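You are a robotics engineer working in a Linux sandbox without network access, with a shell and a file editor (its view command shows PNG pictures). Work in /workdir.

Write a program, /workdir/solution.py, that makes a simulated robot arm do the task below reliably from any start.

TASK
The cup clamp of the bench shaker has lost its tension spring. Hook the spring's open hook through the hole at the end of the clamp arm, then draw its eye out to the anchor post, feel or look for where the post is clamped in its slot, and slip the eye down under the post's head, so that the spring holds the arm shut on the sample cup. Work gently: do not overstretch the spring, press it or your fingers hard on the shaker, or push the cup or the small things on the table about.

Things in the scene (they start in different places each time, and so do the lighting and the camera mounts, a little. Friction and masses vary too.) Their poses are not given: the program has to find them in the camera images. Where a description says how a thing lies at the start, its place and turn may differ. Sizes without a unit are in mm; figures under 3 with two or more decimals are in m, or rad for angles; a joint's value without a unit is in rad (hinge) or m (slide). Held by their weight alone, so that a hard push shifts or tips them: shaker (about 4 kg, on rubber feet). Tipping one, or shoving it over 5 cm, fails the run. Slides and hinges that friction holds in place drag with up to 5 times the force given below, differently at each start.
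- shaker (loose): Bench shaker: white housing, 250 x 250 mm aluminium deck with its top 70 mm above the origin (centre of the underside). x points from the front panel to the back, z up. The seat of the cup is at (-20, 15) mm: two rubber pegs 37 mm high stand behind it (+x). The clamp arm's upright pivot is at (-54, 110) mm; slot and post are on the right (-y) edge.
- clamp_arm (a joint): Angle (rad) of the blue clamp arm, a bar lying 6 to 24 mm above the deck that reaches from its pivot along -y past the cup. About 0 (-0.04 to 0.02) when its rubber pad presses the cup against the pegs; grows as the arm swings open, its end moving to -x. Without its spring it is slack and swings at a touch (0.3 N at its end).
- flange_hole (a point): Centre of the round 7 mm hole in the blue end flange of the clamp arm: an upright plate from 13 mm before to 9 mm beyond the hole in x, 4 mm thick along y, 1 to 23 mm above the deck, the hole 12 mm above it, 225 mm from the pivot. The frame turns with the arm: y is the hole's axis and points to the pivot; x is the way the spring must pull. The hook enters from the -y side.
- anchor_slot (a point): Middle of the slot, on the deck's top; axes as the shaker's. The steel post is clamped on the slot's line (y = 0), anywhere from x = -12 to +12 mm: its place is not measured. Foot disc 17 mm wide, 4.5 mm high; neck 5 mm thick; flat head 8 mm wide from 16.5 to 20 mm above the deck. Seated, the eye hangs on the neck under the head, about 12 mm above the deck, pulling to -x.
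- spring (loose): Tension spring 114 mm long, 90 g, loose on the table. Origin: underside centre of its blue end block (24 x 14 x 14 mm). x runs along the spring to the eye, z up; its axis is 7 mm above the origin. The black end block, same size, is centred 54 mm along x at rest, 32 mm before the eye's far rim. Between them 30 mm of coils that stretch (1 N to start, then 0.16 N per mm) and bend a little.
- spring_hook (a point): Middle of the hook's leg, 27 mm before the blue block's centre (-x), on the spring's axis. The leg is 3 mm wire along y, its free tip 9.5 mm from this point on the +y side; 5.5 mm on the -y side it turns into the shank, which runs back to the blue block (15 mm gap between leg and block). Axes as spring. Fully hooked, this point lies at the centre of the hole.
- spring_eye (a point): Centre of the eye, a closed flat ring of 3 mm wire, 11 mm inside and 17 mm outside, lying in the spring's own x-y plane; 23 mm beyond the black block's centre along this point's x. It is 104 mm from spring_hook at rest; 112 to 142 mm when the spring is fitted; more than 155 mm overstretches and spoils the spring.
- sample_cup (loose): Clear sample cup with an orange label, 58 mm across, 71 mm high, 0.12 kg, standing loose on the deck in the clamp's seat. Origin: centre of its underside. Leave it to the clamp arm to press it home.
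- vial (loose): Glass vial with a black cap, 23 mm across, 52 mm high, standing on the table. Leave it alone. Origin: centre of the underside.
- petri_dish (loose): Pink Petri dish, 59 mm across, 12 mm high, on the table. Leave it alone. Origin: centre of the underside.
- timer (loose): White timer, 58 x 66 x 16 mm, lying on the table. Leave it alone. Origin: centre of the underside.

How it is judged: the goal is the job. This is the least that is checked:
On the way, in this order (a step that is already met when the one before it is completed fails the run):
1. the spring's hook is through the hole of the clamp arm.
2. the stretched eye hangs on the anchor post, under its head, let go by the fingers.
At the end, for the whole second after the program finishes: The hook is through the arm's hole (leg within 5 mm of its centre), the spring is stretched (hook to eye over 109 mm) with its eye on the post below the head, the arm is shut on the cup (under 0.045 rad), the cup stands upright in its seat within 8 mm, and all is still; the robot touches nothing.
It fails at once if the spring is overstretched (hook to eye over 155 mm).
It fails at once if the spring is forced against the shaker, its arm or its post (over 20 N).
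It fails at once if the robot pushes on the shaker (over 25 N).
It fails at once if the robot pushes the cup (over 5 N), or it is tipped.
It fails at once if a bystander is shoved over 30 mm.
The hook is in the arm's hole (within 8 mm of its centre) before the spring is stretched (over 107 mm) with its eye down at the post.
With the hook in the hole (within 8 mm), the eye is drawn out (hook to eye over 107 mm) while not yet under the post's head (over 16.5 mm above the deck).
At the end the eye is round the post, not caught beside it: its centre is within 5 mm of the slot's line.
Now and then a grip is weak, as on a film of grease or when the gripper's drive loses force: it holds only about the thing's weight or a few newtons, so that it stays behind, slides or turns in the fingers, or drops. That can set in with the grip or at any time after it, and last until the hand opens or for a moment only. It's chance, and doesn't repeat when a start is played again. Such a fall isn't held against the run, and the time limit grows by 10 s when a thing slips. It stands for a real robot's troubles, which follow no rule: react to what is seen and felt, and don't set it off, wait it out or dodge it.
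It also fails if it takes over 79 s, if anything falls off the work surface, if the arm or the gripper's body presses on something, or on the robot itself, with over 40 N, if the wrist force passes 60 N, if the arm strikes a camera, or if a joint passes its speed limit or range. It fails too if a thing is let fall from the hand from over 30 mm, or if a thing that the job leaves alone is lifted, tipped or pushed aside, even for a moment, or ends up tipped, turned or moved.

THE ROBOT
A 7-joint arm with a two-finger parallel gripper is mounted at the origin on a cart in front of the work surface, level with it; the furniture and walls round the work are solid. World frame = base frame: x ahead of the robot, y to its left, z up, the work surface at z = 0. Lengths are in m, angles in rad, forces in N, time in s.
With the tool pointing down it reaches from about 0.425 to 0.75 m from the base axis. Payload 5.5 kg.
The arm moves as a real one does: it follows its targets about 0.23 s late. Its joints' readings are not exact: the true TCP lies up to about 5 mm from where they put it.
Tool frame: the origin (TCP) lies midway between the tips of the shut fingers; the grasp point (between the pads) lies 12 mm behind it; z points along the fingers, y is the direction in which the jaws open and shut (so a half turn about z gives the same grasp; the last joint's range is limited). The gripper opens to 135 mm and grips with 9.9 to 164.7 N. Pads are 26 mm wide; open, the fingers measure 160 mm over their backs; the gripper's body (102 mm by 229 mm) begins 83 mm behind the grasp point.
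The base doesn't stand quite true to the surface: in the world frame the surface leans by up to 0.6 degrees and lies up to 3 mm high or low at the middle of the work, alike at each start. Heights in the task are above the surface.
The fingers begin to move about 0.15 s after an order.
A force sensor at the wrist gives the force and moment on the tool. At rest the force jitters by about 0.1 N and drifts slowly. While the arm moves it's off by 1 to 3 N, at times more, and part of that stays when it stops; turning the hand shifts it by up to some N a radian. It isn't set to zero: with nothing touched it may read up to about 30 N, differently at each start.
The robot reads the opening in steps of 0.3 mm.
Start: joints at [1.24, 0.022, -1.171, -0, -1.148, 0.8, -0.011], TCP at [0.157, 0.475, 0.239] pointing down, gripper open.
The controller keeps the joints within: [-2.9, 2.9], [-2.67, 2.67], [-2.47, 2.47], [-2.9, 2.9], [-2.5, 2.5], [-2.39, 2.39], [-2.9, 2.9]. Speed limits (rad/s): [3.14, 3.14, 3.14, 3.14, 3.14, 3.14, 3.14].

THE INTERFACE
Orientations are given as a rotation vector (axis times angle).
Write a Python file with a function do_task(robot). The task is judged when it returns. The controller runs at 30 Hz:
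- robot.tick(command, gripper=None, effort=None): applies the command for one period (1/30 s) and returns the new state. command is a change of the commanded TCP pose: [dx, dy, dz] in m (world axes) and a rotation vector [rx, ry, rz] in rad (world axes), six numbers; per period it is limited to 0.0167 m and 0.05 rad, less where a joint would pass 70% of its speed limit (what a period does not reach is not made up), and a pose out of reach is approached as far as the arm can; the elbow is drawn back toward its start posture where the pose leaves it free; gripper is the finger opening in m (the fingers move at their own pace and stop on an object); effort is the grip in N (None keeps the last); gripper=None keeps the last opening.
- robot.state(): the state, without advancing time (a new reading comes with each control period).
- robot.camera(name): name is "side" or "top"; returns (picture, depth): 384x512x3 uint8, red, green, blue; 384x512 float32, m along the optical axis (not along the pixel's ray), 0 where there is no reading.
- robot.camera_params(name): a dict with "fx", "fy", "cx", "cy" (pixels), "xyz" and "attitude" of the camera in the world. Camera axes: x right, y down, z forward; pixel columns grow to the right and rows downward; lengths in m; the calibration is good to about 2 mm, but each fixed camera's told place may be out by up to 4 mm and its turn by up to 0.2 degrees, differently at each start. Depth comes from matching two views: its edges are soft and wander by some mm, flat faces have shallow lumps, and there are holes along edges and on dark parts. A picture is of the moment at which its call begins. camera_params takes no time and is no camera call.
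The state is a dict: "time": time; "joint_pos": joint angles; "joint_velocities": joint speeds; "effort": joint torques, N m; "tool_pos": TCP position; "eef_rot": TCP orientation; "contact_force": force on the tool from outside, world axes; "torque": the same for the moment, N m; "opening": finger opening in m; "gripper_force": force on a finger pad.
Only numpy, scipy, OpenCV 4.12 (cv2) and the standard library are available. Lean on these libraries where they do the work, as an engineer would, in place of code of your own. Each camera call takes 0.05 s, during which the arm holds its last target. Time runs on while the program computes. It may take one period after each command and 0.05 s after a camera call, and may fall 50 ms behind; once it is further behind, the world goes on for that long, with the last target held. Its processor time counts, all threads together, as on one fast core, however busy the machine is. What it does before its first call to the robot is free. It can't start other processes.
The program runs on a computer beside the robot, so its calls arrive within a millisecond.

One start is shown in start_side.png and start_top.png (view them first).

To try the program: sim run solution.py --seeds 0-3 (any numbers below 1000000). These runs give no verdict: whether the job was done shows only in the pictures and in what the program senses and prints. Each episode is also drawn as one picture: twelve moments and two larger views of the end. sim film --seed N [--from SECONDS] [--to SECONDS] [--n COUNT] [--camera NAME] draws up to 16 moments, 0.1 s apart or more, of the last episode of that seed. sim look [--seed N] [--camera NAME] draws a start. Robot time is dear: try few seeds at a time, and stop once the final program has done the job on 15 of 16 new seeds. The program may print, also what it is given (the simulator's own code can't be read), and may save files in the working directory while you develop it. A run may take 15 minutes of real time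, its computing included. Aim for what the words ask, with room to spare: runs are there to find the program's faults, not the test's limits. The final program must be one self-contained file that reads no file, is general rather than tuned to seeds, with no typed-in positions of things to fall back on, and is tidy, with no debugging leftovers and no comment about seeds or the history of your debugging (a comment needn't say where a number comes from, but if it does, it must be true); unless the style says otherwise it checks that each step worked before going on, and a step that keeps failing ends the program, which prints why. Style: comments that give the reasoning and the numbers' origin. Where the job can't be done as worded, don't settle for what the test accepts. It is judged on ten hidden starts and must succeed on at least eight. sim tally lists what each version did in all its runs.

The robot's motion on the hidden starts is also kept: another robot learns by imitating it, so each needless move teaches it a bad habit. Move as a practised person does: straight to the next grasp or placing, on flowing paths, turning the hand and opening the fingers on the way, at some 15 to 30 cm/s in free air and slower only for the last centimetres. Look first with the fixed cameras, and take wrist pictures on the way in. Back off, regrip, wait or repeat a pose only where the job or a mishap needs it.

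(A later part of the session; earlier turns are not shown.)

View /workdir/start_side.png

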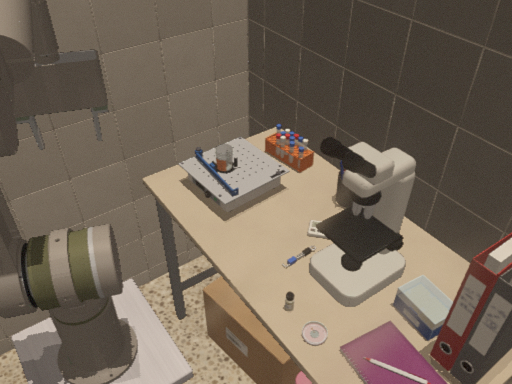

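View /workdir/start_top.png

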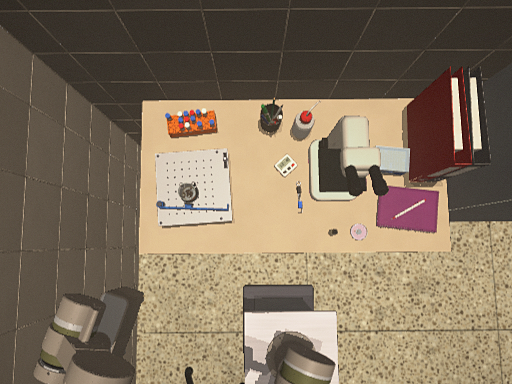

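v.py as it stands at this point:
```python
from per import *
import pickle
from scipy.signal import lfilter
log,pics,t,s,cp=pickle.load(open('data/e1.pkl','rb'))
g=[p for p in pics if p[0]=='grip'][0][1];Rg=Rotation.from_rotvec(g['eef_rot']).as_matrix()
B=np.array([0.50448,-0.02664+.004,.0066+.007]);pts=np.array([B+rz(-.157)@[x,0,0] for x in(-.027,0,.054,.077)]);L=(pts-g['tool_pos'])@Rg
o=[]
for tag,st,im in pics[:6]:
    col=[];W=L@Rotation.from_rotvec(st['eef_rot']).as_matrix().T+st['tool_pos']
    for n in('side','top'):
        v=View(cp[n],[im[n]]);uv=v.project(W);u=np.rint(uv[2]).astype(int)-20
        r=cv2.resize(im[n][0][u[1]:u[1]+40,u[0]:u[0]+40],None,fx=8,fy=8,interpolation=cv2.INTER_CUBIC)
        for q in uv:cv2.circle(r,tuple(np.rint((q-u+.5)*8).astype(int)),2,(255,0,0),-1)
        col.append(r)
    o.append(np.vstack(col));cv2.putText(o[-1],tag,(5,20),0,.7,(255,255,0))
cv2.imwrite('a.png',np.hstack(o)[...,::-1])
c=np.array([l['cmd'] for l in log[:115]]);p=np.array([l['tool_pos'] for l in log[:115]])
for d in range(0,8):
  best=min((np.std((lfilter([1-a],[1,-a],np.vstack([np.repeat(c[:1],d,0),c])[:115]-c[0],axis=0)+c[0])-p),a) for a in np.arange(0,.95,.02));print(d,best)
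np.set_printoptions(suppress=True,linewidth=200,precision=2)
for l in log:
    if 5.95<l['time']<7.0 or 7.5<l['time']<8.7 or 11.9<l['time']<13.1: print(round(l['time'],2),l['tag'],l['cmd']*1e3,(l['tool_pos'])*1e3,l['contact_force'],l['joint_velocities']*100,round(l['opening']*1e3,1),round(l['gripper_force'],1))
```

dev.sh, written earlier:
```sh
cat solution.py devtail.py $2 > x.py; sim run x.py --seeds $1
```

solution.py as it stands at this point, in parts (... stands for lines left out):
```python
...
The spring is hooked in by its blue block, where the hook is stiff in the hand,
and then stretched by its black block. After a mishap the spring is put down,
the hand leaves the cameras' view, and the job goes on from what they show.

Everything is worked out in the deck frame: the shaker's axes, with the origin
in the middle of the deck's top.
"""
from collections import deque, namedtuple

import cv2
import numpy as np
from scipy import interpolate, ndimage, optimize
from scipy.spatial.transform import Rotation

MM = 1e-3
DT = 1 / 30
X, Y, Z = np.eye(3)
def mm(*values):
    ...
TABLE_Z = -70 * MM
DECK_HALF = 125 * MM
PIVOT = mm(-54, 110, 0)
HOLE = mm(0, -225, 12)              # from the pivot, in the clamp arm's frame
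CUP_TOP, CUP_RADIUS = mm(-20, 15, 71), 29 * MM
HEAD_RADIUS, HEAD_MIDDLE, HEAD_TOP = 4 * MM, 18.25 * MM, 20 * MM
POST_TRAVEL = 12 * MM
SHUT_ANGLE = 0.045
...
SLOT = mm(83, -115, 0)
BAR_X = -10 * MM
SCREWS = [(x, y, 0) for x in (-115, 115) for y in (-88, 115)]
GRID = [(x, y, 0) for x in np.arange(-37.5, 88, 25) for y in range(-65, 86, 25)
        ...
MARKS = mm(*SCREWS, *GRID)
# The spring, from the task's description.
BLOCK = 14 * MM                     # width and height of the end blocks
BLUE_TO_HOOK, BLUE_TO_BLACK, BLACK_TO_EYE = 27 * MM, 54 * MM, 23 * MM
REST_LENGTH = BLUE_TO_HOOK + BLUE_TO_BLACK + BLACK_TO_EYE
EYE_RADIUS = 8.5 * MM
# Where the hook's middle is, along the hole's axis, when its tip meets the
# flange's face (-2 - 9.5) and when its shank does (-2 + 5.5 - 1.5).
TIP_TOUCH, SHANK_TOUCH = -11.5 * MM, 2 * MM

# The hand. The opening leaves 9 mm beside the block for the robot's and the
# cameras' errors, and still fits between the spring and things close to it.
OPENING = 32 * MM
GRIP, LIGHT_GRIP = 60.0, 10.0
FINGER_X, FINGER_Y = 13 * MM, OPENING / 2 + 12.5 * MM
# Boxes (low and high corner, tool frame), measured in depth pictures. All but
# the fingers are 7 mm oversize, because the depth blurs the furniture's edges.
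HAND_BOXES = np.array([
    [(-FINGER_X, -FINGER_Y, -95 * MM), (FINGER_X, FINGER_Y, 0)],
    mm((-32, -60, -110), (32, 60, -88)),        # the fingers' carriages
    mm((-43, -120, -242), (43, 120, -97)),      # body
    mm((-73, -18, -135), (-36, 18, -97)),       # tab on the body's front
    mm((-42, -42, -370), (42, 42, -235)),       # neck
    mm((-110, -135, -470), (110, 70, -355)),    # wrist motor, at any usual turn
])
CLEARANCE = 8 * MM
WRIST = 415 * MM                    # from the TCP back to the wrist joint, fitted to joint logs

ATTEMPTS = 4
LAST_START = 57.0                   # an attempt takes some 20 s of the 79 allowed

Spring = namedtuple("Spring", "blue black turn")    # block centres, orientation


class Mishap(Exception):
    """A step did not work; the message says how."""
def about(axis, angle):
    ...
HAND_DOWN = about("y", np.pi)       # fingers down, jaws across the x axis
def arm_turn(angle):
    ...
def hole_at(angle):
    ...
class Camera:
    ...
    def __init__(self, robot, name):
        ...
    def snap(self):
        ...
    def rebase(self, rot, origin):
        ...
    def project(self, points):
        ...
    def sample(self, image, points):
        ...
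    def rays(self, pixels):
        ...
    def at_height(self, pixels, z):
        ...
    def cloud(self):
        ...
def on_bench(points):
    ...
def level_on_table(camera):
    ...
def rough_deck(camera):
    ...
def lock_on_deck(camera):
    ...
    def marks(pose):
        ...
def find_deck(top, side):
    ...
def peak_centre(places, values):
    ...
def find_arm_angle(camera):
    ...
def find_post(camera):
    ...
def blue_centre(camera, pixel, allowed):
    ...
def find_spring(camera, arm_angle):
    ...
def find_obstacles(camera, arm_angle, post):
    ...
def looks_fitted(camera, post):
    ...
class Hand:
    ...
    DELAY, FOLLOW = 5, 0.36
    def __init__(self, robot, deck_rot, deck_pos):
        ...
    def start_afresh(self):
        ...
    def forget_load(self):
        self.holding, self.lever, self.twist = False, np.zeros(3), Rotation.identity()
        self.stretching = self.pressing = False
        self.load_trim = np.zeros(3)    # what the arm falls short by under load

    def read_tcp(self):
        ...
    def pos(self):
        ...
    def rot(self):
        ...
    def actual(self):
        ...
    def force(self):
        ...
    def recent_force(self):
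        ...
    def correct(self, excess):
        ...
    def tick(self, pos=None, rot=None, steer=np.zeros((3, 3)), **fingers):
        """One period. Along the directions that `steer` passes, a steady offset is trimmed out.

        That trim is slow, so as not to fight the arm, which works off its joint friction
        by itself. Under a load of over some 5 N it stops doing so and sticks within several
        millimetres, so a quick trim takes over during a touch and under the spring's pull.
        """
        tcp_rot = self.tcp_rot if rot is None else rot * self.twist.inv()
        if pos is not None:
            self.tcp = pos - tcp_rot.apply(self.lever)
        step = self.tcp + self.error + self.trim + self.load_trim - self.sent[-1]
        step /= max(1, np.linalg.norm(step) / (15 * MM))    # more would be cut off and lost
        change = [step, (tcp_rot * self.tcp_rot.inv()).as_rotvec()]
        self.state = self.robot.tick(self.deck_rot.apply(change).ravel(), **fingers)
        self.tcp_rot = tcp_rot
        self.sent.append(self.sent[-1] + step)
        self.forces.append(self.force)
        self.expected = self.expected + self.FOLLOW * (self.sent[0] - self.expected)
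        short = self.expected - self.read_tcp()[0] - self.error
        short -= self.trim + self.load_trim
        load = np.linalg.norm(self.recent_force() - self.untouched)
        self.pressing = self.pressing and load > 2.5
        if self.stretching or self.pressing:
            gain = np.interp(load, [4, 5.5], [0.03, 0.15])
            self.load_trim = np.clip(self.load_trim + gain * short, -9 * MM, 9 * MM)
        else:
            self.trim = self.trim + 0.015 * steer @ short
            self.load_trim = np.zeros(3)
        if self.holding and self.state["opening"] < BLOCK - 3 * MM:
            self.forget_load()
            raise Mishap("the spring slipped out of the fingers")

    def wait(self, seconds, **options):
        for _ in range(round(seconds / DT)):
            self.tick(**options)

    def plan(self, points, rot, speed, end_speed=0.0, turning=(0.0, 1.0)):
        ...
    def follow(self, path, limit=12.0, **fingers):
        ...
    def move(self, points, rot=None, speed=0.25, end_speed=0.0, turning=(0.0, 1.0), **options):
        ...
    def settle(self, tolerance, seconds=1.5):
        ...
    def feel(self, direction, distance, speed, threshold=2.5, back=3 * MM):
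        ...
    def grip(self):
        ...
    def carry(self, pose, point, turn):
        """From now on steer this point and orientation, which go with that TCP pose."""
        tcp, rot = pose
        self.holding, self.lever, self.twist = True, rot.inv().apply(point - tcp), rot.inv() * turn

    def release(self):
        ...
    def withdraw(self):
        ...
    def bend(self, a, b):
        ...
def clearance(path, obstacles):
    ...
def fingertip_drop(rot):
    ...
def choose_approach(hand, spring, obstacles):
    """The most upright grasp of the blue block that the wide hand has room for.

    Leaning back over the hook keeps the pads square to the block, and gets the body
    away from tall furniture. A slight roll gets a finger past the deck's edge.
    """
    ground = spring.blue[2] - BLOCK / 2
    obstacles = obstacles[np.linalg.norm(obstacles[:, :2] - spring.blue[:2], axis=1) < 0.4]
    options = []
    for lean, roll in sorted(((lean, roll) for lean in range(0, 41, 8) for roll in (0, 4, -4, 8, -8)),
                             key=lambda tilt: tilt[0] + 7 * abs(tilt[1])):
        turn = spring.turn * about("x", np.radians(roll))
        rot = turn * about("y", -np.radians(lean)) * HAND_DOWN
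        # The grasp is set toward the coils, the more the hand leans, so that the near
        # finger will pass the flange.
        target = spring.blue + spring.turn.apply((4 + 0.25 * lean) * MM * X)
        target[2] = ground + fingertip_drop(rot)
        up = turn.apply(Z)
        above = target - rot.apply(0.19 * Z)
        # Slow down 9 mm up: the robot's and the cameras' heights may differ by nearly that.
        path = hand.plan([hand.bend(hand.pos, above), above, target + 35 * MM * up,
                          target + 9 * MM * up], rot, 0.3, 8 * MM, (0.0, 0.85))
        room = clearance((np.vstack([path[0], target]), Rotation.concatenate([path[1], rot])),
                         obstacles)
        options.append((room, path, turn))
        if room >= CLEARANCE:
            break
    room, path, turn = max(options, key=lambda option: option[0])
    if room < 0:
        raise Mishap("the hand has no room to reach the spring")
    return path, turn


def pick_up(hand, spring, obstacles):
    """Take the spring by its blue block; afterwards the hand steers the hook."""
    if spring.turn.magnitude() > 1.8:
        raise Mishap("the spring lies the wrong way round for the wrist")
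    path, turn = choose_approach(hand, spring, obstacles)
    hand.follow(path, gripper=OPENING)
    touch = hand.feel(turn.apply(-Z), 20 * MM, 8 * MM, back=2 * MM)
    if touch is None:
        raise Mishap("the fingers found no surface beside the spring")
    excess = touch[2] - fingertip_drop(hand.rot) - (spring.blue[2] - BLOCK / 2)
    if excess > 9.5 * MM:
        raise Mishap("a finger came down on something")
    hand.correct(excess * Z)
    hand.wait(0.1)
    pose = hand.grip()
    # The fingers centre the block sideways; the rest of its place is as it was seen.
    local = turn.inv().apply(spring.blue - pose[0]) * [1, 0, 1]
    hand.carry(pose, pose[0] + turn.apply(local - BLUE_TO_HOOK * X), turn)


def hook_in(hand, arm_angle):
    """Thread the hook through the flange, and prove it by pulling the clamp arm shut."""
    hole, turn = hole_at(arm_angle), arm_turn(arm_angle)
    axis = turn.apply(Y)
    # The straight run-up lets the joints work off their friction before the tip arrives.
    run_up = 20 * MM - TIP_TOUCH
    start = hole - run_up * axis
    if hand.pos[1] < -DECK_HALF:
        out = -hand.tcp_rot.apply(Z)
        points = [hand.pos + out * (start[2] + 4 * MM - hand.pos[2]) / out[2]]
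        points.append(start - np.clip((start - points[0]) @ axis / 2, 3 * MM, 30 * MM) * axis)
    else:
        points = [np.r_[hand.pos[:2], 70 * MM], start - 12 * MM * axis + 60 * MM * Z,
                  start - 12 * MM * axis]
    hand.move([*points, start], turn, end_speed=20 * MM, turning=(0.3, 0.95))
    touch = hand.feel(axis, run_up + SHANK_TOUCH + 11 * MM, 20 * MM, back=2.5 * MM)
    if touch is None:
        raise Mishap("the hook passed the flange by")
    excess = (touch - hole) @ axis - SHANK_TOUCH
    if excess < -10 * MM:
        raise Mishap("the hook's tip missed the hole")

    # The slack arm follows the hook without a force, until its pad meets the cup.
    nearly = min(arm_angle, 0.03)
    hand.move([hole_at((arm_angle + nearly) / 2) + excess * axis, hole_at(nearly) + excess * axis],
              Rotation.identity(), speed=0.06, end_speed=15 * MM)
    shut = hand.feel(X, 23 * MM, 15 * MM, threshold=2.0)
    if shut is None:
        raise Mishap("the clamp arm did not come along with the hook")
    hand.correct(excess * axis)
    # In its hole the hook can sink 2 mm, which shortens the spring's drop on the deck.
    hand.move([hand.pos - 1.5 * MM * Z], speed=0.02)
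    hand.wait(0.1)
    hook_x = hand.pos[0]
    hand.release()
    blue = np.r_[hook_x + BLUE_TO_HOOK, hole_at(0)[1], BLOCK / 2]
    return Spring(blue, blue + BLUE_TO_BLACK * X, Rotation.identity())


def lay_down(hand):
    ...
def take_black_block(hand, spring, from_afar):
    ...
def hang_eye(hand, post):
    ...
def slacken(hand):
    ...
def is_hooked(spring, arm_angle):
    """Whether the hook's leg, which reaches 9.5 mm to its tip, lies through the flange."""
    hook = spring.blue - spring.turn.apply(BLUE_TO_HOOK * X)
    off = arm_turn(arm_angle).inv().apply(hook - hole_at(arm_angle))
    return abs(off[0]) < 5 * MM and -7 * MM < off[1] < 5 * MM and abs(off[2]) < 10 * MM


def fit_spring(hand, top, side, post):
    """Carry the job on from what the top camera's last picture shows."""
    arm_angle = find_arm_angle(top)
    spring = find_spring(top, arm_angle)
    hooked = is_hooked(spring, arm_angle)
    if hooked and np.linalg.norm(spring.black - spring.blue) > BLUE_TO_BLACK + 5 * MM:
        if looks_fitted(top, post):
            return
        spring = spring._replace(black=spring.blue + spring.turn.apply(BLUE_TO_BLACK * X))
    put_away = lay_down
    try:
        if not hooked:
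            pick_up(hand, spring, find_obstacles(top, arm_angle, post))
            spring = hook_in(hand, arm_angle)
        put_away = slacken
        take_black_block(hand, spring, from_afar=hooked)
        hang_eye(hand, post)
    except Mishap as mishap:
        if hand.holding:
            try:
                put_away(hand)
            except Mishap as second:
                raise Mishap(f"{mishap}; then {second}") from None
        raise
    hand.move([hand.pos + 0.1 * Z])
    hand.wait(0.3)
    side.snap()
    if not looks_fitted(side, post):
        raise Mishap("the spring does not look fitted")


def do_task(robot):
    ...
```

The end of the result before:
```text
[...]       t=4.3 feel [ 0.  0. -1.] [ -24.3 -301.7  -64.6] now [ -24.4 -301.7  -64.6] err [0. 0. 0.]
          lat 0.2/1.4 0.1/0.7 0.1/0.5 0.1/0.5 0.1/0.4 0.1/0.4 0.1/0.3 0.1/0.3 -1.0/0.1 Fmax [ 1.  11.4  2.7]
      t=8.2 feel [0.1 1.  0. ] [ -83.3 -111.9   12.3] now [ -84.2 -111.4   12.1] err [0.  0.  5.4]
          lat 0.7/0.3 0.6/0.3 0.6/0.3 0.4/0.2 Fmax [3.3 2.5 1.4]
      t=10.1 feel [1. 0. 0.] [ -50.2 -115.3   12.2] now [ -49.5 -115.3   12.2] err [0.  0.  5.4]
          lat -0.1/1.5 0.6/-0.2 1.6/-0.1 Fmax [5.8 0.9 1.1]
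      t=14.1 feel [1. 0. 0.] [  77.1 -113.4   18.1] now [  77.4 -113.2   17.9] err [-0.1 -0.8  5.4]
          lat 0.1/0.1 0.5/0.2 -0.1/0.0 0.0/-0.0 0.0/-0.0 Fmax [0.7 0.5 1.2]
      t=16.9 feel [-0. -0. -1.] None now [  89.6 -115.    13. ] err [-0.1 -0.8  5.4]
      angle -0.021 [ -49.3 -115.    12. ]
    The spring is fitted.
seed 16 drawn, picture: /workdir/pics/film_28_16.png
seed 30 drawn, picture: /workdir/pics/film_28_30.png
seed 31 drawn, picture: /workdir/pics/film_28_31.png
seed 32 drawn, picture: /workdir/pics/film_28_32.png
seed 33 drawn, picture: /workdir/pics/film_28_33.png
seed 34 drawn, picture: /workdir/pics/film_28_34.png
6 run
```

```bash
cd /workdir; rm pics/look_*; time (for s in $(seq 100 189); do sim look --seed $s --camera top | sed "s/.*: //" ; done > looks.txt); cat > v.py <<'E'
import cv2,numpy as np,pickle,solution as S
from scipy.spatial.transform import Rotation as R
d=pickle.load(open('data/cap1.pkl','rb'));o=[]
class F:
    def camera_params(s,n):return d['top_p']
    def camera(s,n):return s.im,np.zeros((384,512),np.float32)
for k,f in enumerate(open('looks.txt').read().split()):
    r=F();im=cv2.imread(f);r.im=im[...,::-1];c=S.Camera(r,'top');c.rebase(R.identity(),np.array([0.55,2,.07]))
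    try:
        sp=S.find_spring(c,.1);u=c.project(sp.blue);b=c.project(sp.black)
    except S.Mishap:u=b=np.array([290.,200]);print('miss',k+100)
    p=np.rint(u).astype(int)-[24,32];t=cv2.resize(im[p[1]:p[1]+48,p[0]:p[0]+48],None,fx=3.5,fy=3.5,interpolation=cv2.INTER_CUBIC)
    for q in(u,b):cv2.circle(t,tuple(((q-p+.5)*3.5).astype(int)),2,(0,0,255),-1)
    cv2.circle(t,tuple(((u-p+.5)*3.5).astype(int)),33,(0,160,0),1);cv2.putText(t,str(k+100),(2,160),0,.45,(0,0,0));o.append(t)
cv2.imwrite('a.png',np.vstack([np.hstack(o[i:i+10]) for i in range(0,90,10)]))
E
python3 v.py; sim tally | tail -5
```

View /workdir/a.png

```text
version 5, x.py: 4 runs, on seeds 0,2,15-16; peak wrist force 16 N, highest fall 0 mm, largest shift of a thing to be left alone 0 mm
version 6, x.py: 4 runs, on seeds 0,2,10,19; peak wrist force 18 N, highest fall 0 mm, largest shift of a thing to be left alone 0 mm
version 7, x.py: 3 runs, on seeds 0,16,19; peak wrist force 15 N, highest fall 27 mm, largest shift of a thing to be left alone 0 mm
version 8, x.py: 6 runs, on seeds 16,30-34; peak wrist force 15 N, highest fall 0 mm, largest shift of a thing to be left alone 0 mm
The program as it stands hasn't run.

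real	5m34.311s
user	0m3.216s
sys	0m0.906s
```

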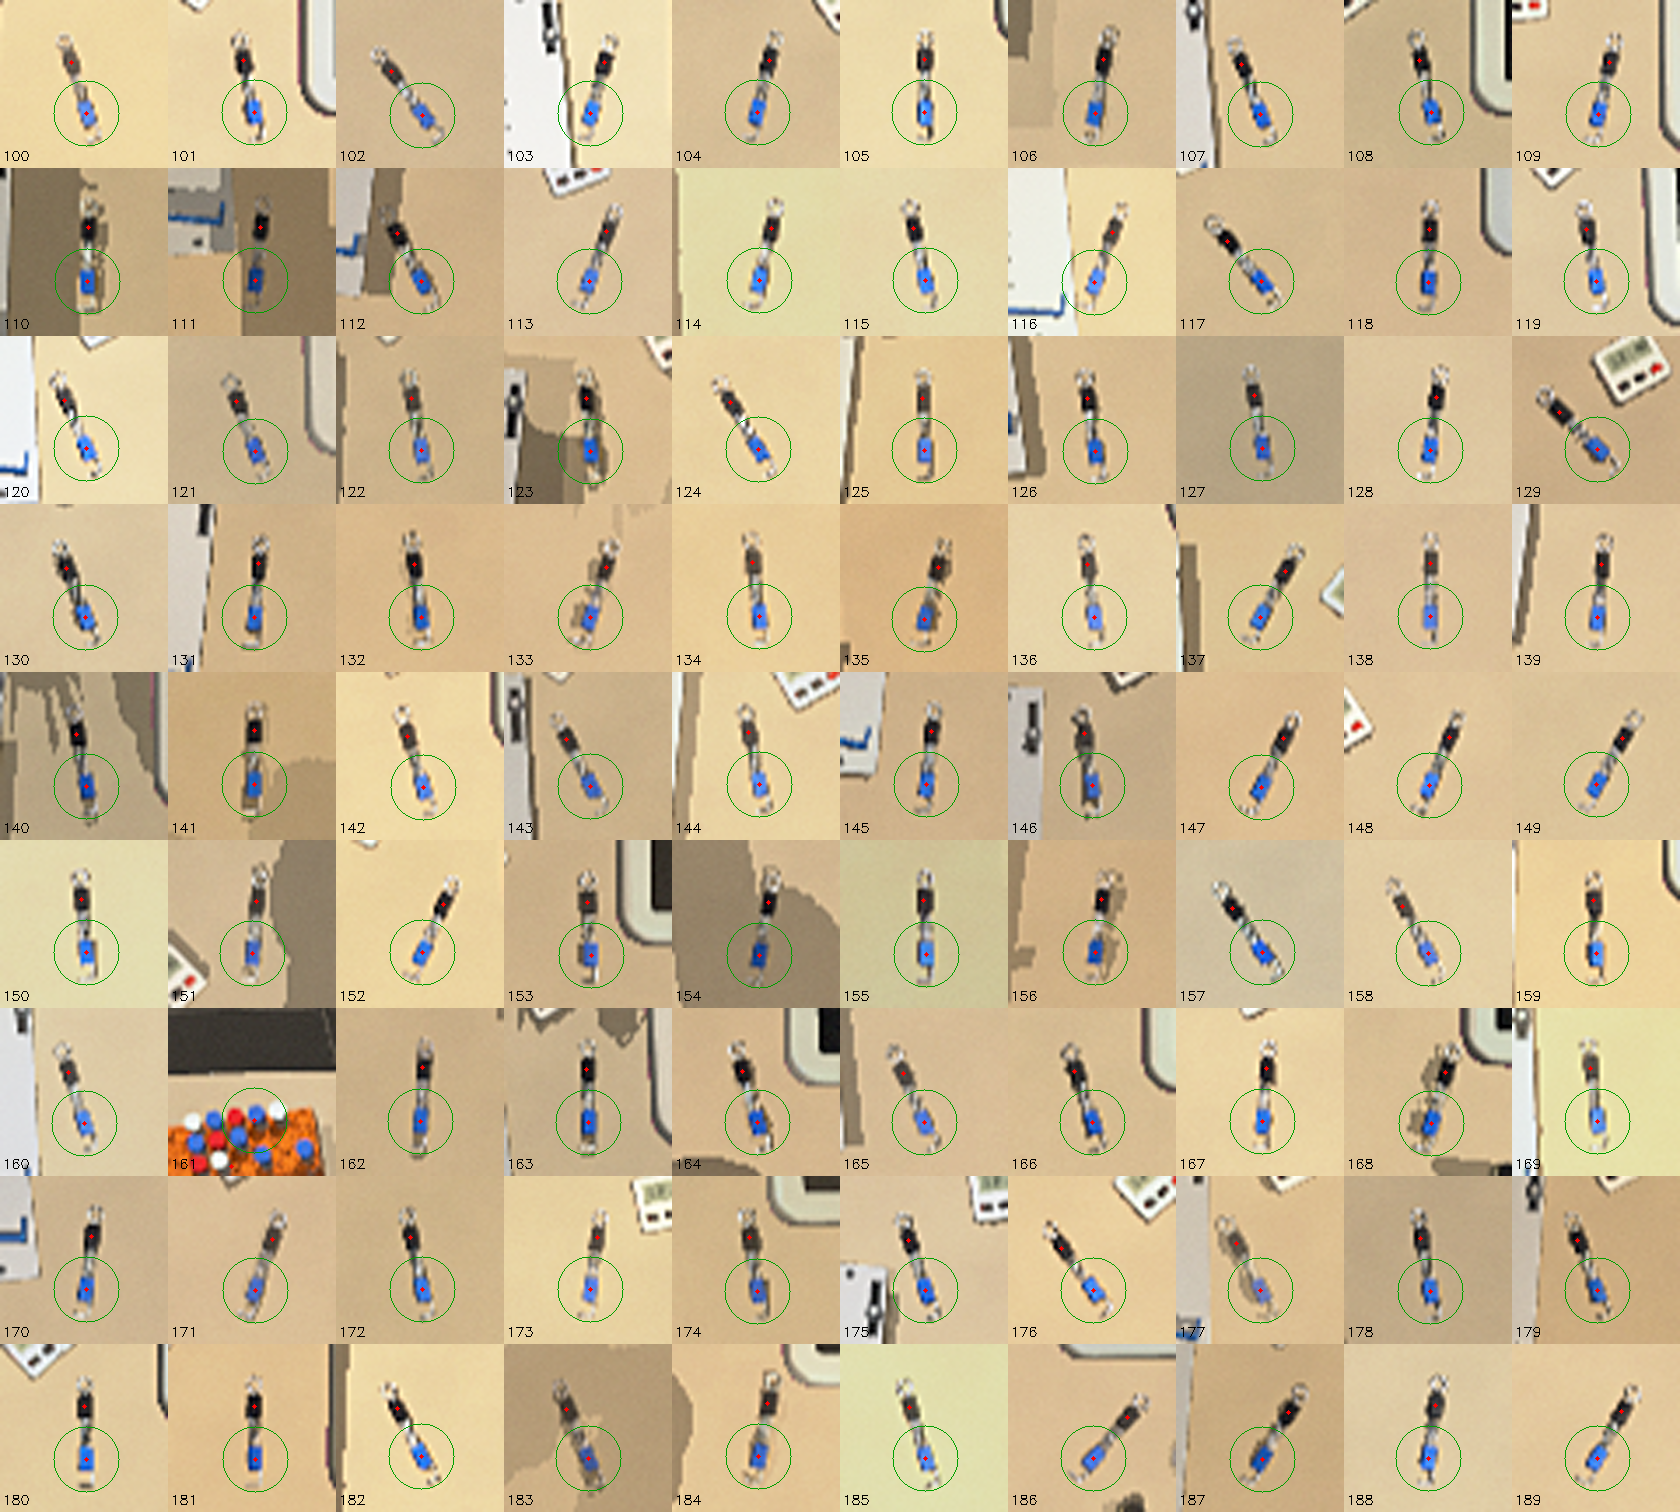

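```bash
cd /workdir; python3 - <<'E'
s=open('solution.py').read()
def rep(a,b):
    global s
    assert s.count(a)==1,a
    s=s.replace(a,b)
rep('''        self.stretching = self.pressing = False
''','''        self.stretching = self.pressing = self.wary = False
''')
rep('''            raise Mishap("the spring slipped out of the fingers")
''','''            raise Mishap("the spring slipped out of the fingers")
        # The fingers are pushed apart if the block slides back until the eye is between them.
        if self.wary and (self.state["gripper_force"] < GRIP / 2
                          or self.state["opening"] > BLOCK + 2 * MM):
            self.wary = False
            raise Mishap("the grip is failing")
''')
rep('''        self.holding, self.lever, self.twist = True, rot.inv().apply(point - tcp), rot.inv() * turn
''','''        self.holding = self.wary = True
        self.lever, self.twist = rot.inv().apply(point - tcp), rot.inv() * turn
''')
rep('''    for lean, roll in sorted(((lean, roll) for lean in range(0, 41, 8) for roll in (0, 4, -4, 8, -8)),
                             key=lambda tilt: tilt[0] + 7 * abs(tilt[1])):
''','''    tilts = [(lean, roll) for lean in range(0, 41, 8) for roll in range(-8, 9, 4)]
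    tilts += [(0, -12), (0, 12)]
    for lean, roll in sorted(tilts, key=lambda tilt: tilt[0] + 7 * abs(tilt[1])):
''')
rep('''    touch = hand.feel(turn.apply(-Z), 20 * MM, 8 * MM, back=2 * MM)
''','''    # A rolled hand touches with one finger, which comes off the table by itself as it closes.
    roll = abs(turn.apply(Y)[2])
    touch = hand.feel(turn.apply(-Z), 20 * MM, 8 * MM, back=2 * MM - 14 * MM * roll)
''')
i=s.index('def hook_in(');j=s.index("    touch = hand.feel(axis, run_up")
s=s[:i]+'''def bring_to_flange(hand, arm_angle):
    """Carry the hook onto the hole's axis, a run-up away."""
    turn = arm_turn(arm_angle)
    axis = turn.apply(Y)
    start = hole_at(arm_angle) - RUN_UP * axis
    if hand.pos[1] < -DECK_HALF:
        # From the table on that side: out the way the fingers came in, then across.
        out = -hand.tcp_rot.apply(Z)
        risen = hand.pos + out * (start[2] + 4 * MM - hand.pos[2]) / out[2]
        points = [risen, start - np.clip((start - risen) @ axis / 2, 3 * MM, 30 * MM) * axis]
    else:
        # From anywhere else: over the post and the clamp arm.
        points = [np.r_[hand.pos[:2], 70 * MM], start - 12 * MM * axis + 60 * MM * Z,
                  start - 12 * MM * axis]
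    hand.move([*points, start], turn, end_speed=20 * MM, turning=(0.3, 0.95))


def put_back(hand, pos, rot):
    """Return the spring to where it was picked up, which is known to be free."""
    above = pos - (rot * hand.twist.inv()).apply(max(hand.pos[2] - pos[2], 5 * MM) * Z)
    hand.move([above, pos + 2 * MM * Z], rot, speed=0.15, turning=(0.0, 0.7))
    hand.wait(0.3)


def hook_in(hand, arm_angle):
    """Thread the hook through the flange, and prove it by pulling the clamp arm shut."""
    hole, axis = hole_at(arm_angle), arm_turn(arm_angle).apply(Y)
    # From here the deck is the nearest place for the spring, even if the grip weakens.
    hand.wary = False
'''+s[j:]
rep("hand.feel(axis, run_up + SHANK","hand.feel(axis, RUN_UP + SHANK")
rep('''TIP_TOUCH, SHANK_TOUCH = -11.5 * MM, 2 * MM
''','''TIP_TOUCH, SHANK_TOUCH = -11.5 * MM, 2 * MM
# A straight second before the tip arrives lets the joints work off their friction.
RUN_UP = 24 * MM - TIP_TOUCH
''')
rep('''    if shut is None:
''','''    if shut is None:
        if hand.state["gripper_force"] < GRIP / 2 and excess > -7 * MM:
            hand.release()              # most likely hooked, and sliding in a weak grip
''')
rep('''    put_away = lay_down
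    try:
        if not hooked:
            pick_up(hand, spring, find_obstacles(top, arm_angle, post))
            spring = hook_in(hand, arm_angle)
        put_away = slacken
        take_black_block(hand, spring, from_afar=hooked)
        hang_eye(hand, post)
    except Mishap as mishap:
        if hand.holding:
            try:
                put_away(hand)
            except Mishap as second:
                raise Mishap(f"{mishap}; then {second}") from None
        raise
''','''    if not hooked:
        pick_up(hand, spring, find_obstacles(top, arm_angle, post))
        with or_else(put_back, hand, hand.pos, hand.rot):
            bring_to_flange(hand, arm_angle)
        with or_else(lay_down, hand):
            spring = hook_in(hand, arm_angle)
    take_black_block(hand, spring, from_afar=hooked)
    with or_else(slacken, hand):
        hang_eye(hand, post)
''')
rep('''def fit_spring(''','''@contextmanager
def or_else(put_away, hand, *place):
    """If a step fails with the spring still in the hand, put it away before reporting."""
    try:
        yield
    except Mishap as mishap:
        if hand.holding:
            hand.wary = False
            try:
                put_away(hand, *place)
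            except Mishap as second:
                raise Mishap(f"{mishap}; then {second}") from None
        raise


def fit_spring(''')
rep("from collections import deque, namedtuple\n","from collections import deque, namedtuple\nfrom contextlib import contextmanager\n")
rep("ATTEMPTS = 4\nLAST_START = 57.0 ","ATTEMPTS = 5\nLAST_START = 60.0 ")
open('solution.py','w').write(s)
E
sh dev.sh 103,116,153,161,186,111 2>&1 | cut -c1-200
```

```text
seed 103: stopped at 12.85 s: the force at the wrist passed 60 N (12.85 s, 0.53 s of it while the program computed)
  peaks (forces smoothed over 0.04 s; joint_speed as a share of its limit): {'wrist_N': 72.67, 'joint_speed': 0.2}
  printed:
      log 573169
      post 73.6
      angle 0.157 [ -89.2 -112.2   12. ]
      spring [   1.5 -153.6  -63. ] [  52.3 -171.9  -63. ] yaw -20
      roll/lean [  8. -24.] room 1.1
          lat  Fmax [0.4 1.8 1. ]
      t=4.1 feel [ 0.   0.1 -1. ] [   6.5 -163.2  -32.6] now [   8.9 -163.5  -39.9] err [0. 0. 0.]
    Attempt 1, at 4.1 s: a finger came down on something.
      angle 0.157 [ -89.1 -112.2   12. ]
      spring [   1.5 -153.6  -63. ] [  52.4 -171.7  -63. ] yaw -20
      roll/lean [  8. -24.] room 1.1
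seed 116: ran (11.83 s, 0.68 s of it while the program computed)
  peaks (forces smoothed over 0.04 s; joint_speed as a share of its limit): {'wrist_N': 0.76, 'joint_speed': 0.03}
  printed:
      log 065482
      post 84.9
      angle 0.132 [ -83.7 -113.    12. ]
      spring [ -61.6 -145.5  -63. ] [ -12.7 -168.4  -63. ] yaw -25
    Attempt 1, at 0.2 s: the hand has no room to reach the spring.
      angle 0.132 [ -83.7 -113.    12. ]
      spring [ -61.6 -145.5  -63. ] [ -12.7 -168.4  -63. ] yaw -25
    Attempt 2, at 2.2 s: the hand has no room to reach the spring.
      angle 0.132 [ -83.7 -113.    12. ]
      spring [ -61.6 -145.5  -63. ] [ -12.7 -168.4  -63. ] yaw -25
    Attempt 3, at 4.3 s: the hand has no room to reach the spring.
      angle 0.132 [ -83.7 -113.    12. ]
      spring [ -61.6 -145.5  -63. ] [ -12.5 -167.7  -63. ] yaw -24
    Attempt 4, at 6.3 s: the hand has no room to reach the spring.
      angle 0.132 [ -83.7 -113.    12. ]
      spring [ -61.6 -145.5  -63. ] [ -12.7 -168.4  -63. ] yaw -25
    Attempt 5, at 8.4 s: the hand has no room to reach the spring.
    Giving up: 5 attempts failed.
seed 153: stopped at 3.84 s: the force at the wrist passed 60 N (3.84 s, 0.24 s of it while the program computed)
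  peaks (forces smoothed over 0.04 s; joint_speed as a share of its limit): {'wrist_N': 69.17, 'joint_speed': 0.35}
  printed:
      log 858811
      post 93.4
      angle 0.121 [ -81.1 -113.4   12. ]
      spring [ -56.5 -337.2  -63. ] [  -2.5 -338.1  -63. ] yaw -1
      roll/lean [ -4. -32.] room 5.4
seed 161: ran (11.75 s, 0.6 s of it while the program computed)
  peaks (forces smoothed over 0.04 s; joint_speed as a share of its limit): {'wrist_N': 0.75, 'joint_speed': 0.03}
  printed:
      log 941680
      post 75.1
      angle 0.136 [ -84.6 -112.9   12. ]
      spring [ -20.4 -144.8  -63. ] [  32. -132.  -63.] yaw 14
    Attempt 1, at 0.2 s: the hand has no room to reach the spring.
      angle 0.136 [ -84.6 -112.9   12. ]
      spring [ -20.4 -144.7  -63. ] [  32.2 -132.6  -63. ] yaw 13
    Attempt 2, at 2.2 s: the hand has no room to reach the spring.
      angle 0.136 [ -84.6 -112.9   12. ]
      spring [ -20.4 -144.8  -63. ] [  32.2 -132.5  -63. ] yaw 13
    Attempt 3, at 4.2 s: the hand has no room to reach the spring.
      angle 0.136 [ -84.6 -112.9   12. ]
      spring [ -20.4 -144.7  -63. ] [  32.2 -132.7  -63. ] yaw 13
    Attempt 4, at 6.3 s: the hand has no room to reach the spring.
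      angle 0.136 [ -84.6 -112.9   12. ]
      spring [ -20.4 -144.8  -63. ] [  32.2 -132.4  -63. ] yaw 13
    Attempt 5, at 8.3 s: the hand has no room to reach the spring.
    Giving up: 5 attempts failed.
seed 186: ran (23.41 s, 0.16 s of it while the program computed)
  peaks (forces smoothed over 0.04 s; joint_speed as a share of its limit): {'wrist_N': 12.79, 'joint_speed': 0.31}
  printed:
      log 041890
      post 93.5
      angle 0.134 [ -84.1 -113.    12. ]
      spring [-110.8 -483.8  -63. ] [ -71.5 -520.9  -63. ] yaw -43
      roll/lean [  0. -16.] room 22.3
          lat 0.0/0.2 0.1/0.3 0.2/0.3 0.1/0.4 0.2/0.4 0.2/0.5 0.1/0.6 0.1/0.6 0.2/0.6 Fmax [ 4.3  1.8 11.6]
      t=6.3 feel [ 0.  0. -1.] [-104.8 -488.7  -70.8] now [-104.7 -488.8  -70.9] err [0. 0. 0.]
          lat -0.8/0.5 -0.2/0.5 -0.0/0.5 0.1/0.5 0.0/0.4 0.1/0.4 0.1/0.4 0.1/0.3 0.1/0.3 -0.0/0.2 Fmax [1.2 5.2 1.7]
      t=11.2 feel [0.1 1.  0. ] [ -83.7 -109.7   12.2] now [ -83.7 -109.6   12.1] err [ 0.   0.  -4.4]
          lat -0.5/0.3 -0.0/0.3 0.4/0.3 0.7/0.4 Fmax [3.7 1.4 1.3]
      t=13.2 feel [1. 0. 0.] [ -47.3 -112.9   12.3] now [ -46.4 -112.8   12.2] err [ 0.   0.  -4.4]
          lat -0.6/1.2 0.2/-0.1 0.8/-0.3 Fmax [6.5 5.  3.9]
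      t=17.3 feel [1. 0. 0.] [  80.1 -114.3   18.1] now [  80.4 -114.1   17.9] err [ 0.2  1.2 -4.4]
          lat -0.4/-0.0 0.2/0.2 0.3/0.2 0.3/0.2 0.2/0.1 Fmax [0.8 1.1 1.1]
      t=20.2 feel [-0. -0. -1.] None now [  92.8 -114.9   13.1] err [ 0.2  1.2 -4.4]
      angle -0.044 [ -44.2 -114.8   12. ]
    The spring is fitted.
seed 111: ran (22.02 s, 0.1 s of it while the program computed)
  peaks (forces smoothed over 0.04 s; joint_speed as a share of its limit): {'wrist_N': 10.41, 'joint_speed': 0.35}
  printed:
      log 471293
      post 72.8
      angle 0.146 [ -86.8 -112.6   12. ]
      spring [-150.8 -143.4  -63. ] [ -97.5 -152.   -63. ] yaw -9
      roll/lean [ -0. -16.] room 10.2
          lat 0.0/0.1 0.1/0.3 0.2/0.3 0.1/0.3 0.1/0.3 0.1/0.4 0.1/0.4 0.0/0.4 0.1/0.4 Fmax [4.2 0.7 9.9]
      t=5.5 feel [ 0.  0. -1.] [-142.8 -144.3  -70.8] now [-142.8 -144.3  -71. ] err [0. 0. 0.]
          lat -1.4/1.3 -0.4/0.6 -0.6/0.3 -0.1/0.4 -0.0/0.4 0.1/0.4 0.1/0.3 0.1/0.3 0.2/0.3 0.1/0.3 0.0/0.2 Fmax [1.3 5.4 0.9]
      t=9.5 feel [0.1 1.  0. ] [ -85.9 -107.3   12.3] now [ -86.  -107.1   12.2] err [ 0.   0.  -4.4]
          lat -0.0/0.3 0.1/0.3 0.1/0.2 0.1/0.0 Fmax [5.  1.  2.8]
      t=11.4 feel [1. 0. 0.] [ -49.6 -111.4   12. ] now [ -49.  -111.5   11.9] err [ 0.   0.  -4.4]
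          lat -0.2/-0.1 -0.1/-0.1 -0.0/1.3 0.2/0.6 Fmax [7.1 1.  2.6]
      t=15.5 feel [1. 0. 0.] [  62.1 -114.8   18.9] now [  62.1 -114.7   18.4] err [ 0.5  3.4 -4.4]
          lat -0.1/-0.6 -0.0/-0.6 0.1/-0.6 -0.0/-0.6 Fmax [0.9 0.6 1.5]
      t=18.8 feel [-0. -0. -1.] None now [  74.5 -115.7   13. ] err [ 0.5  3.4 -4.4]
      angle -0.009 [ -52.1 -115.    12. ]
    The spring is fitted.
seed 103 drawn, picture: /workdir/pics/film_34_103.png
seed 111 drawn, picture: /workdir/pics/film_34_111.png
seed 116 drawn, picture: /workdir/pics/film_34_116.png
seed 153 drawn, picture: /workdir/pics/film_34_153.png
seed 161 drawn, picture: /workdir/pics/film_34_161.png
seed 186 drawn, picture: /workdir/pics/film_34_186.png
6 run
```

View /workdir/pics/film_34_153.png

View /workdir/pics/film_34_103.png

```bash
cd /workdir; ls logs
```

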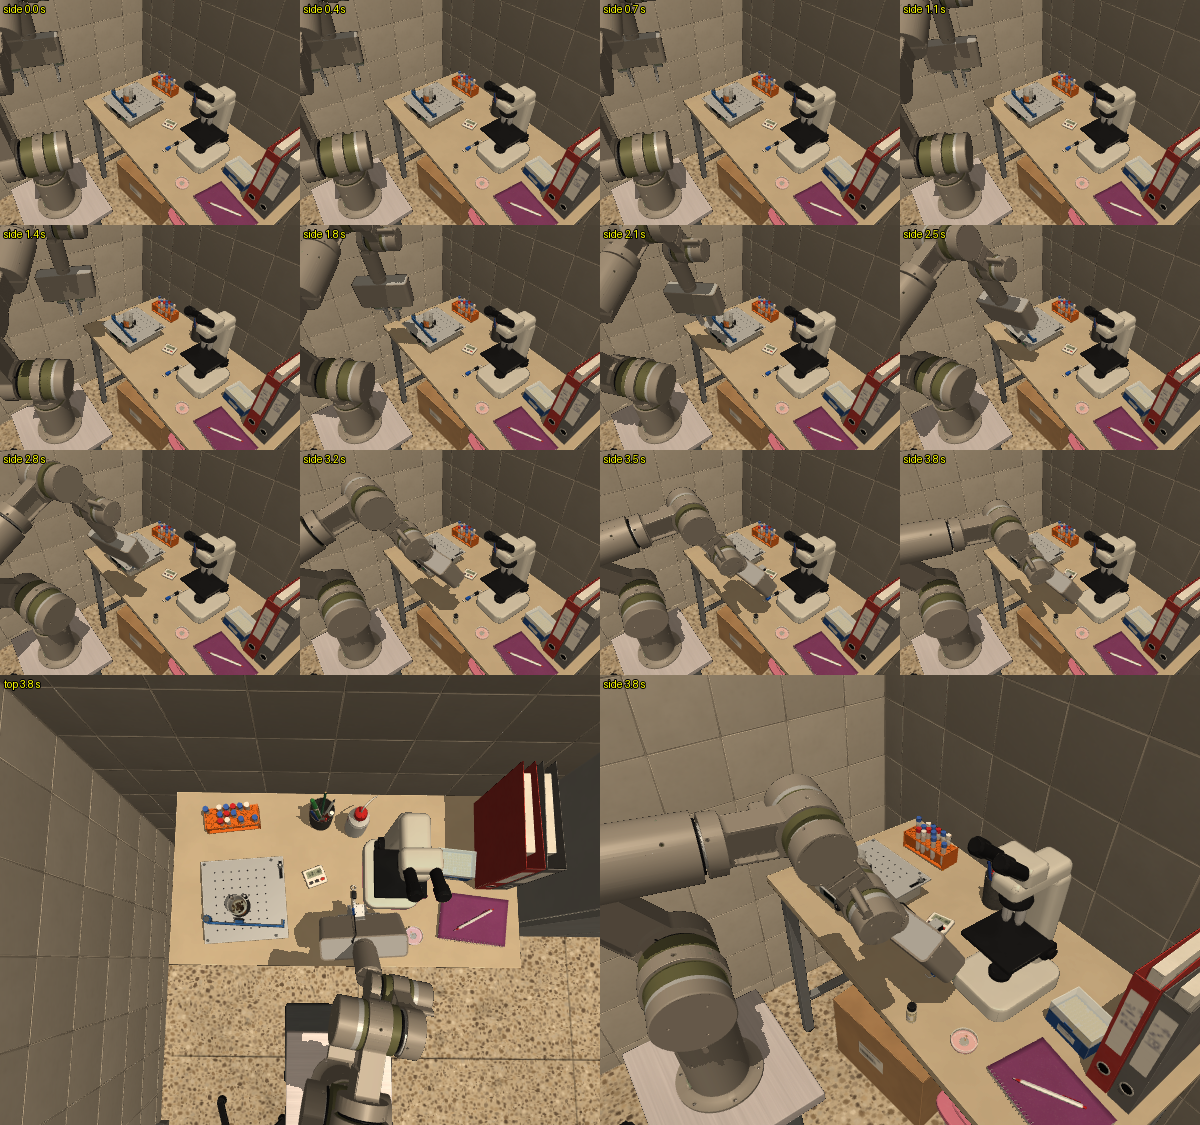

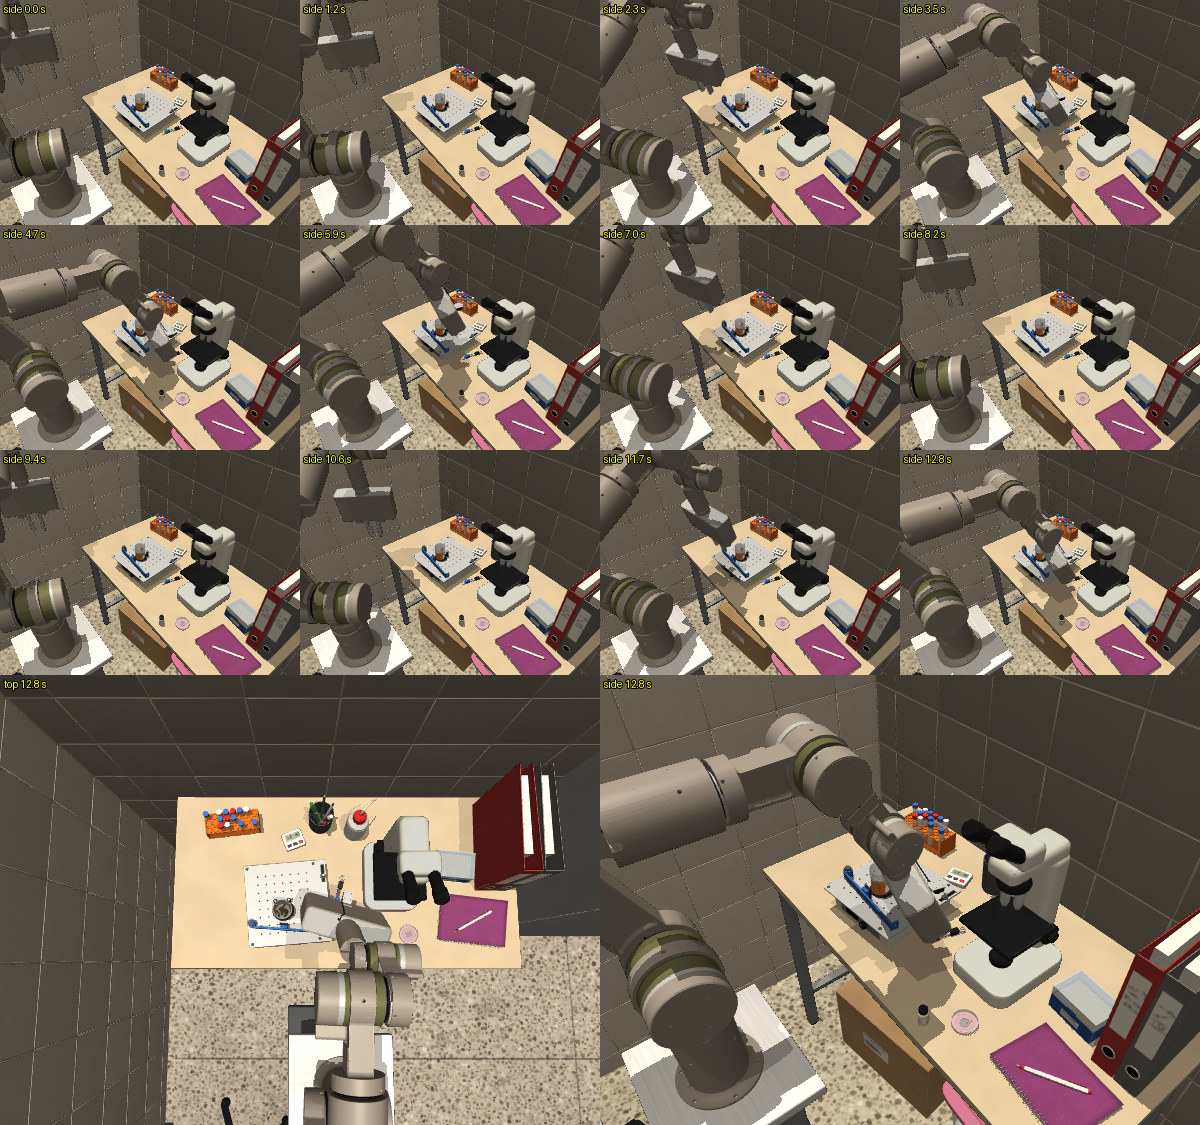

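```text
041890.pkl
065482.pkl
107283.pkl
280154.pkl
436526.pkl
438509.pkl
471293.pkl
573169.pkl
665440.pkl
747702.pkl
766587.pkl
791691.pkl
858811.pkl
917719.pkl
941680.pkl
946238.pkl
970951.pkl
994901.pkl
```

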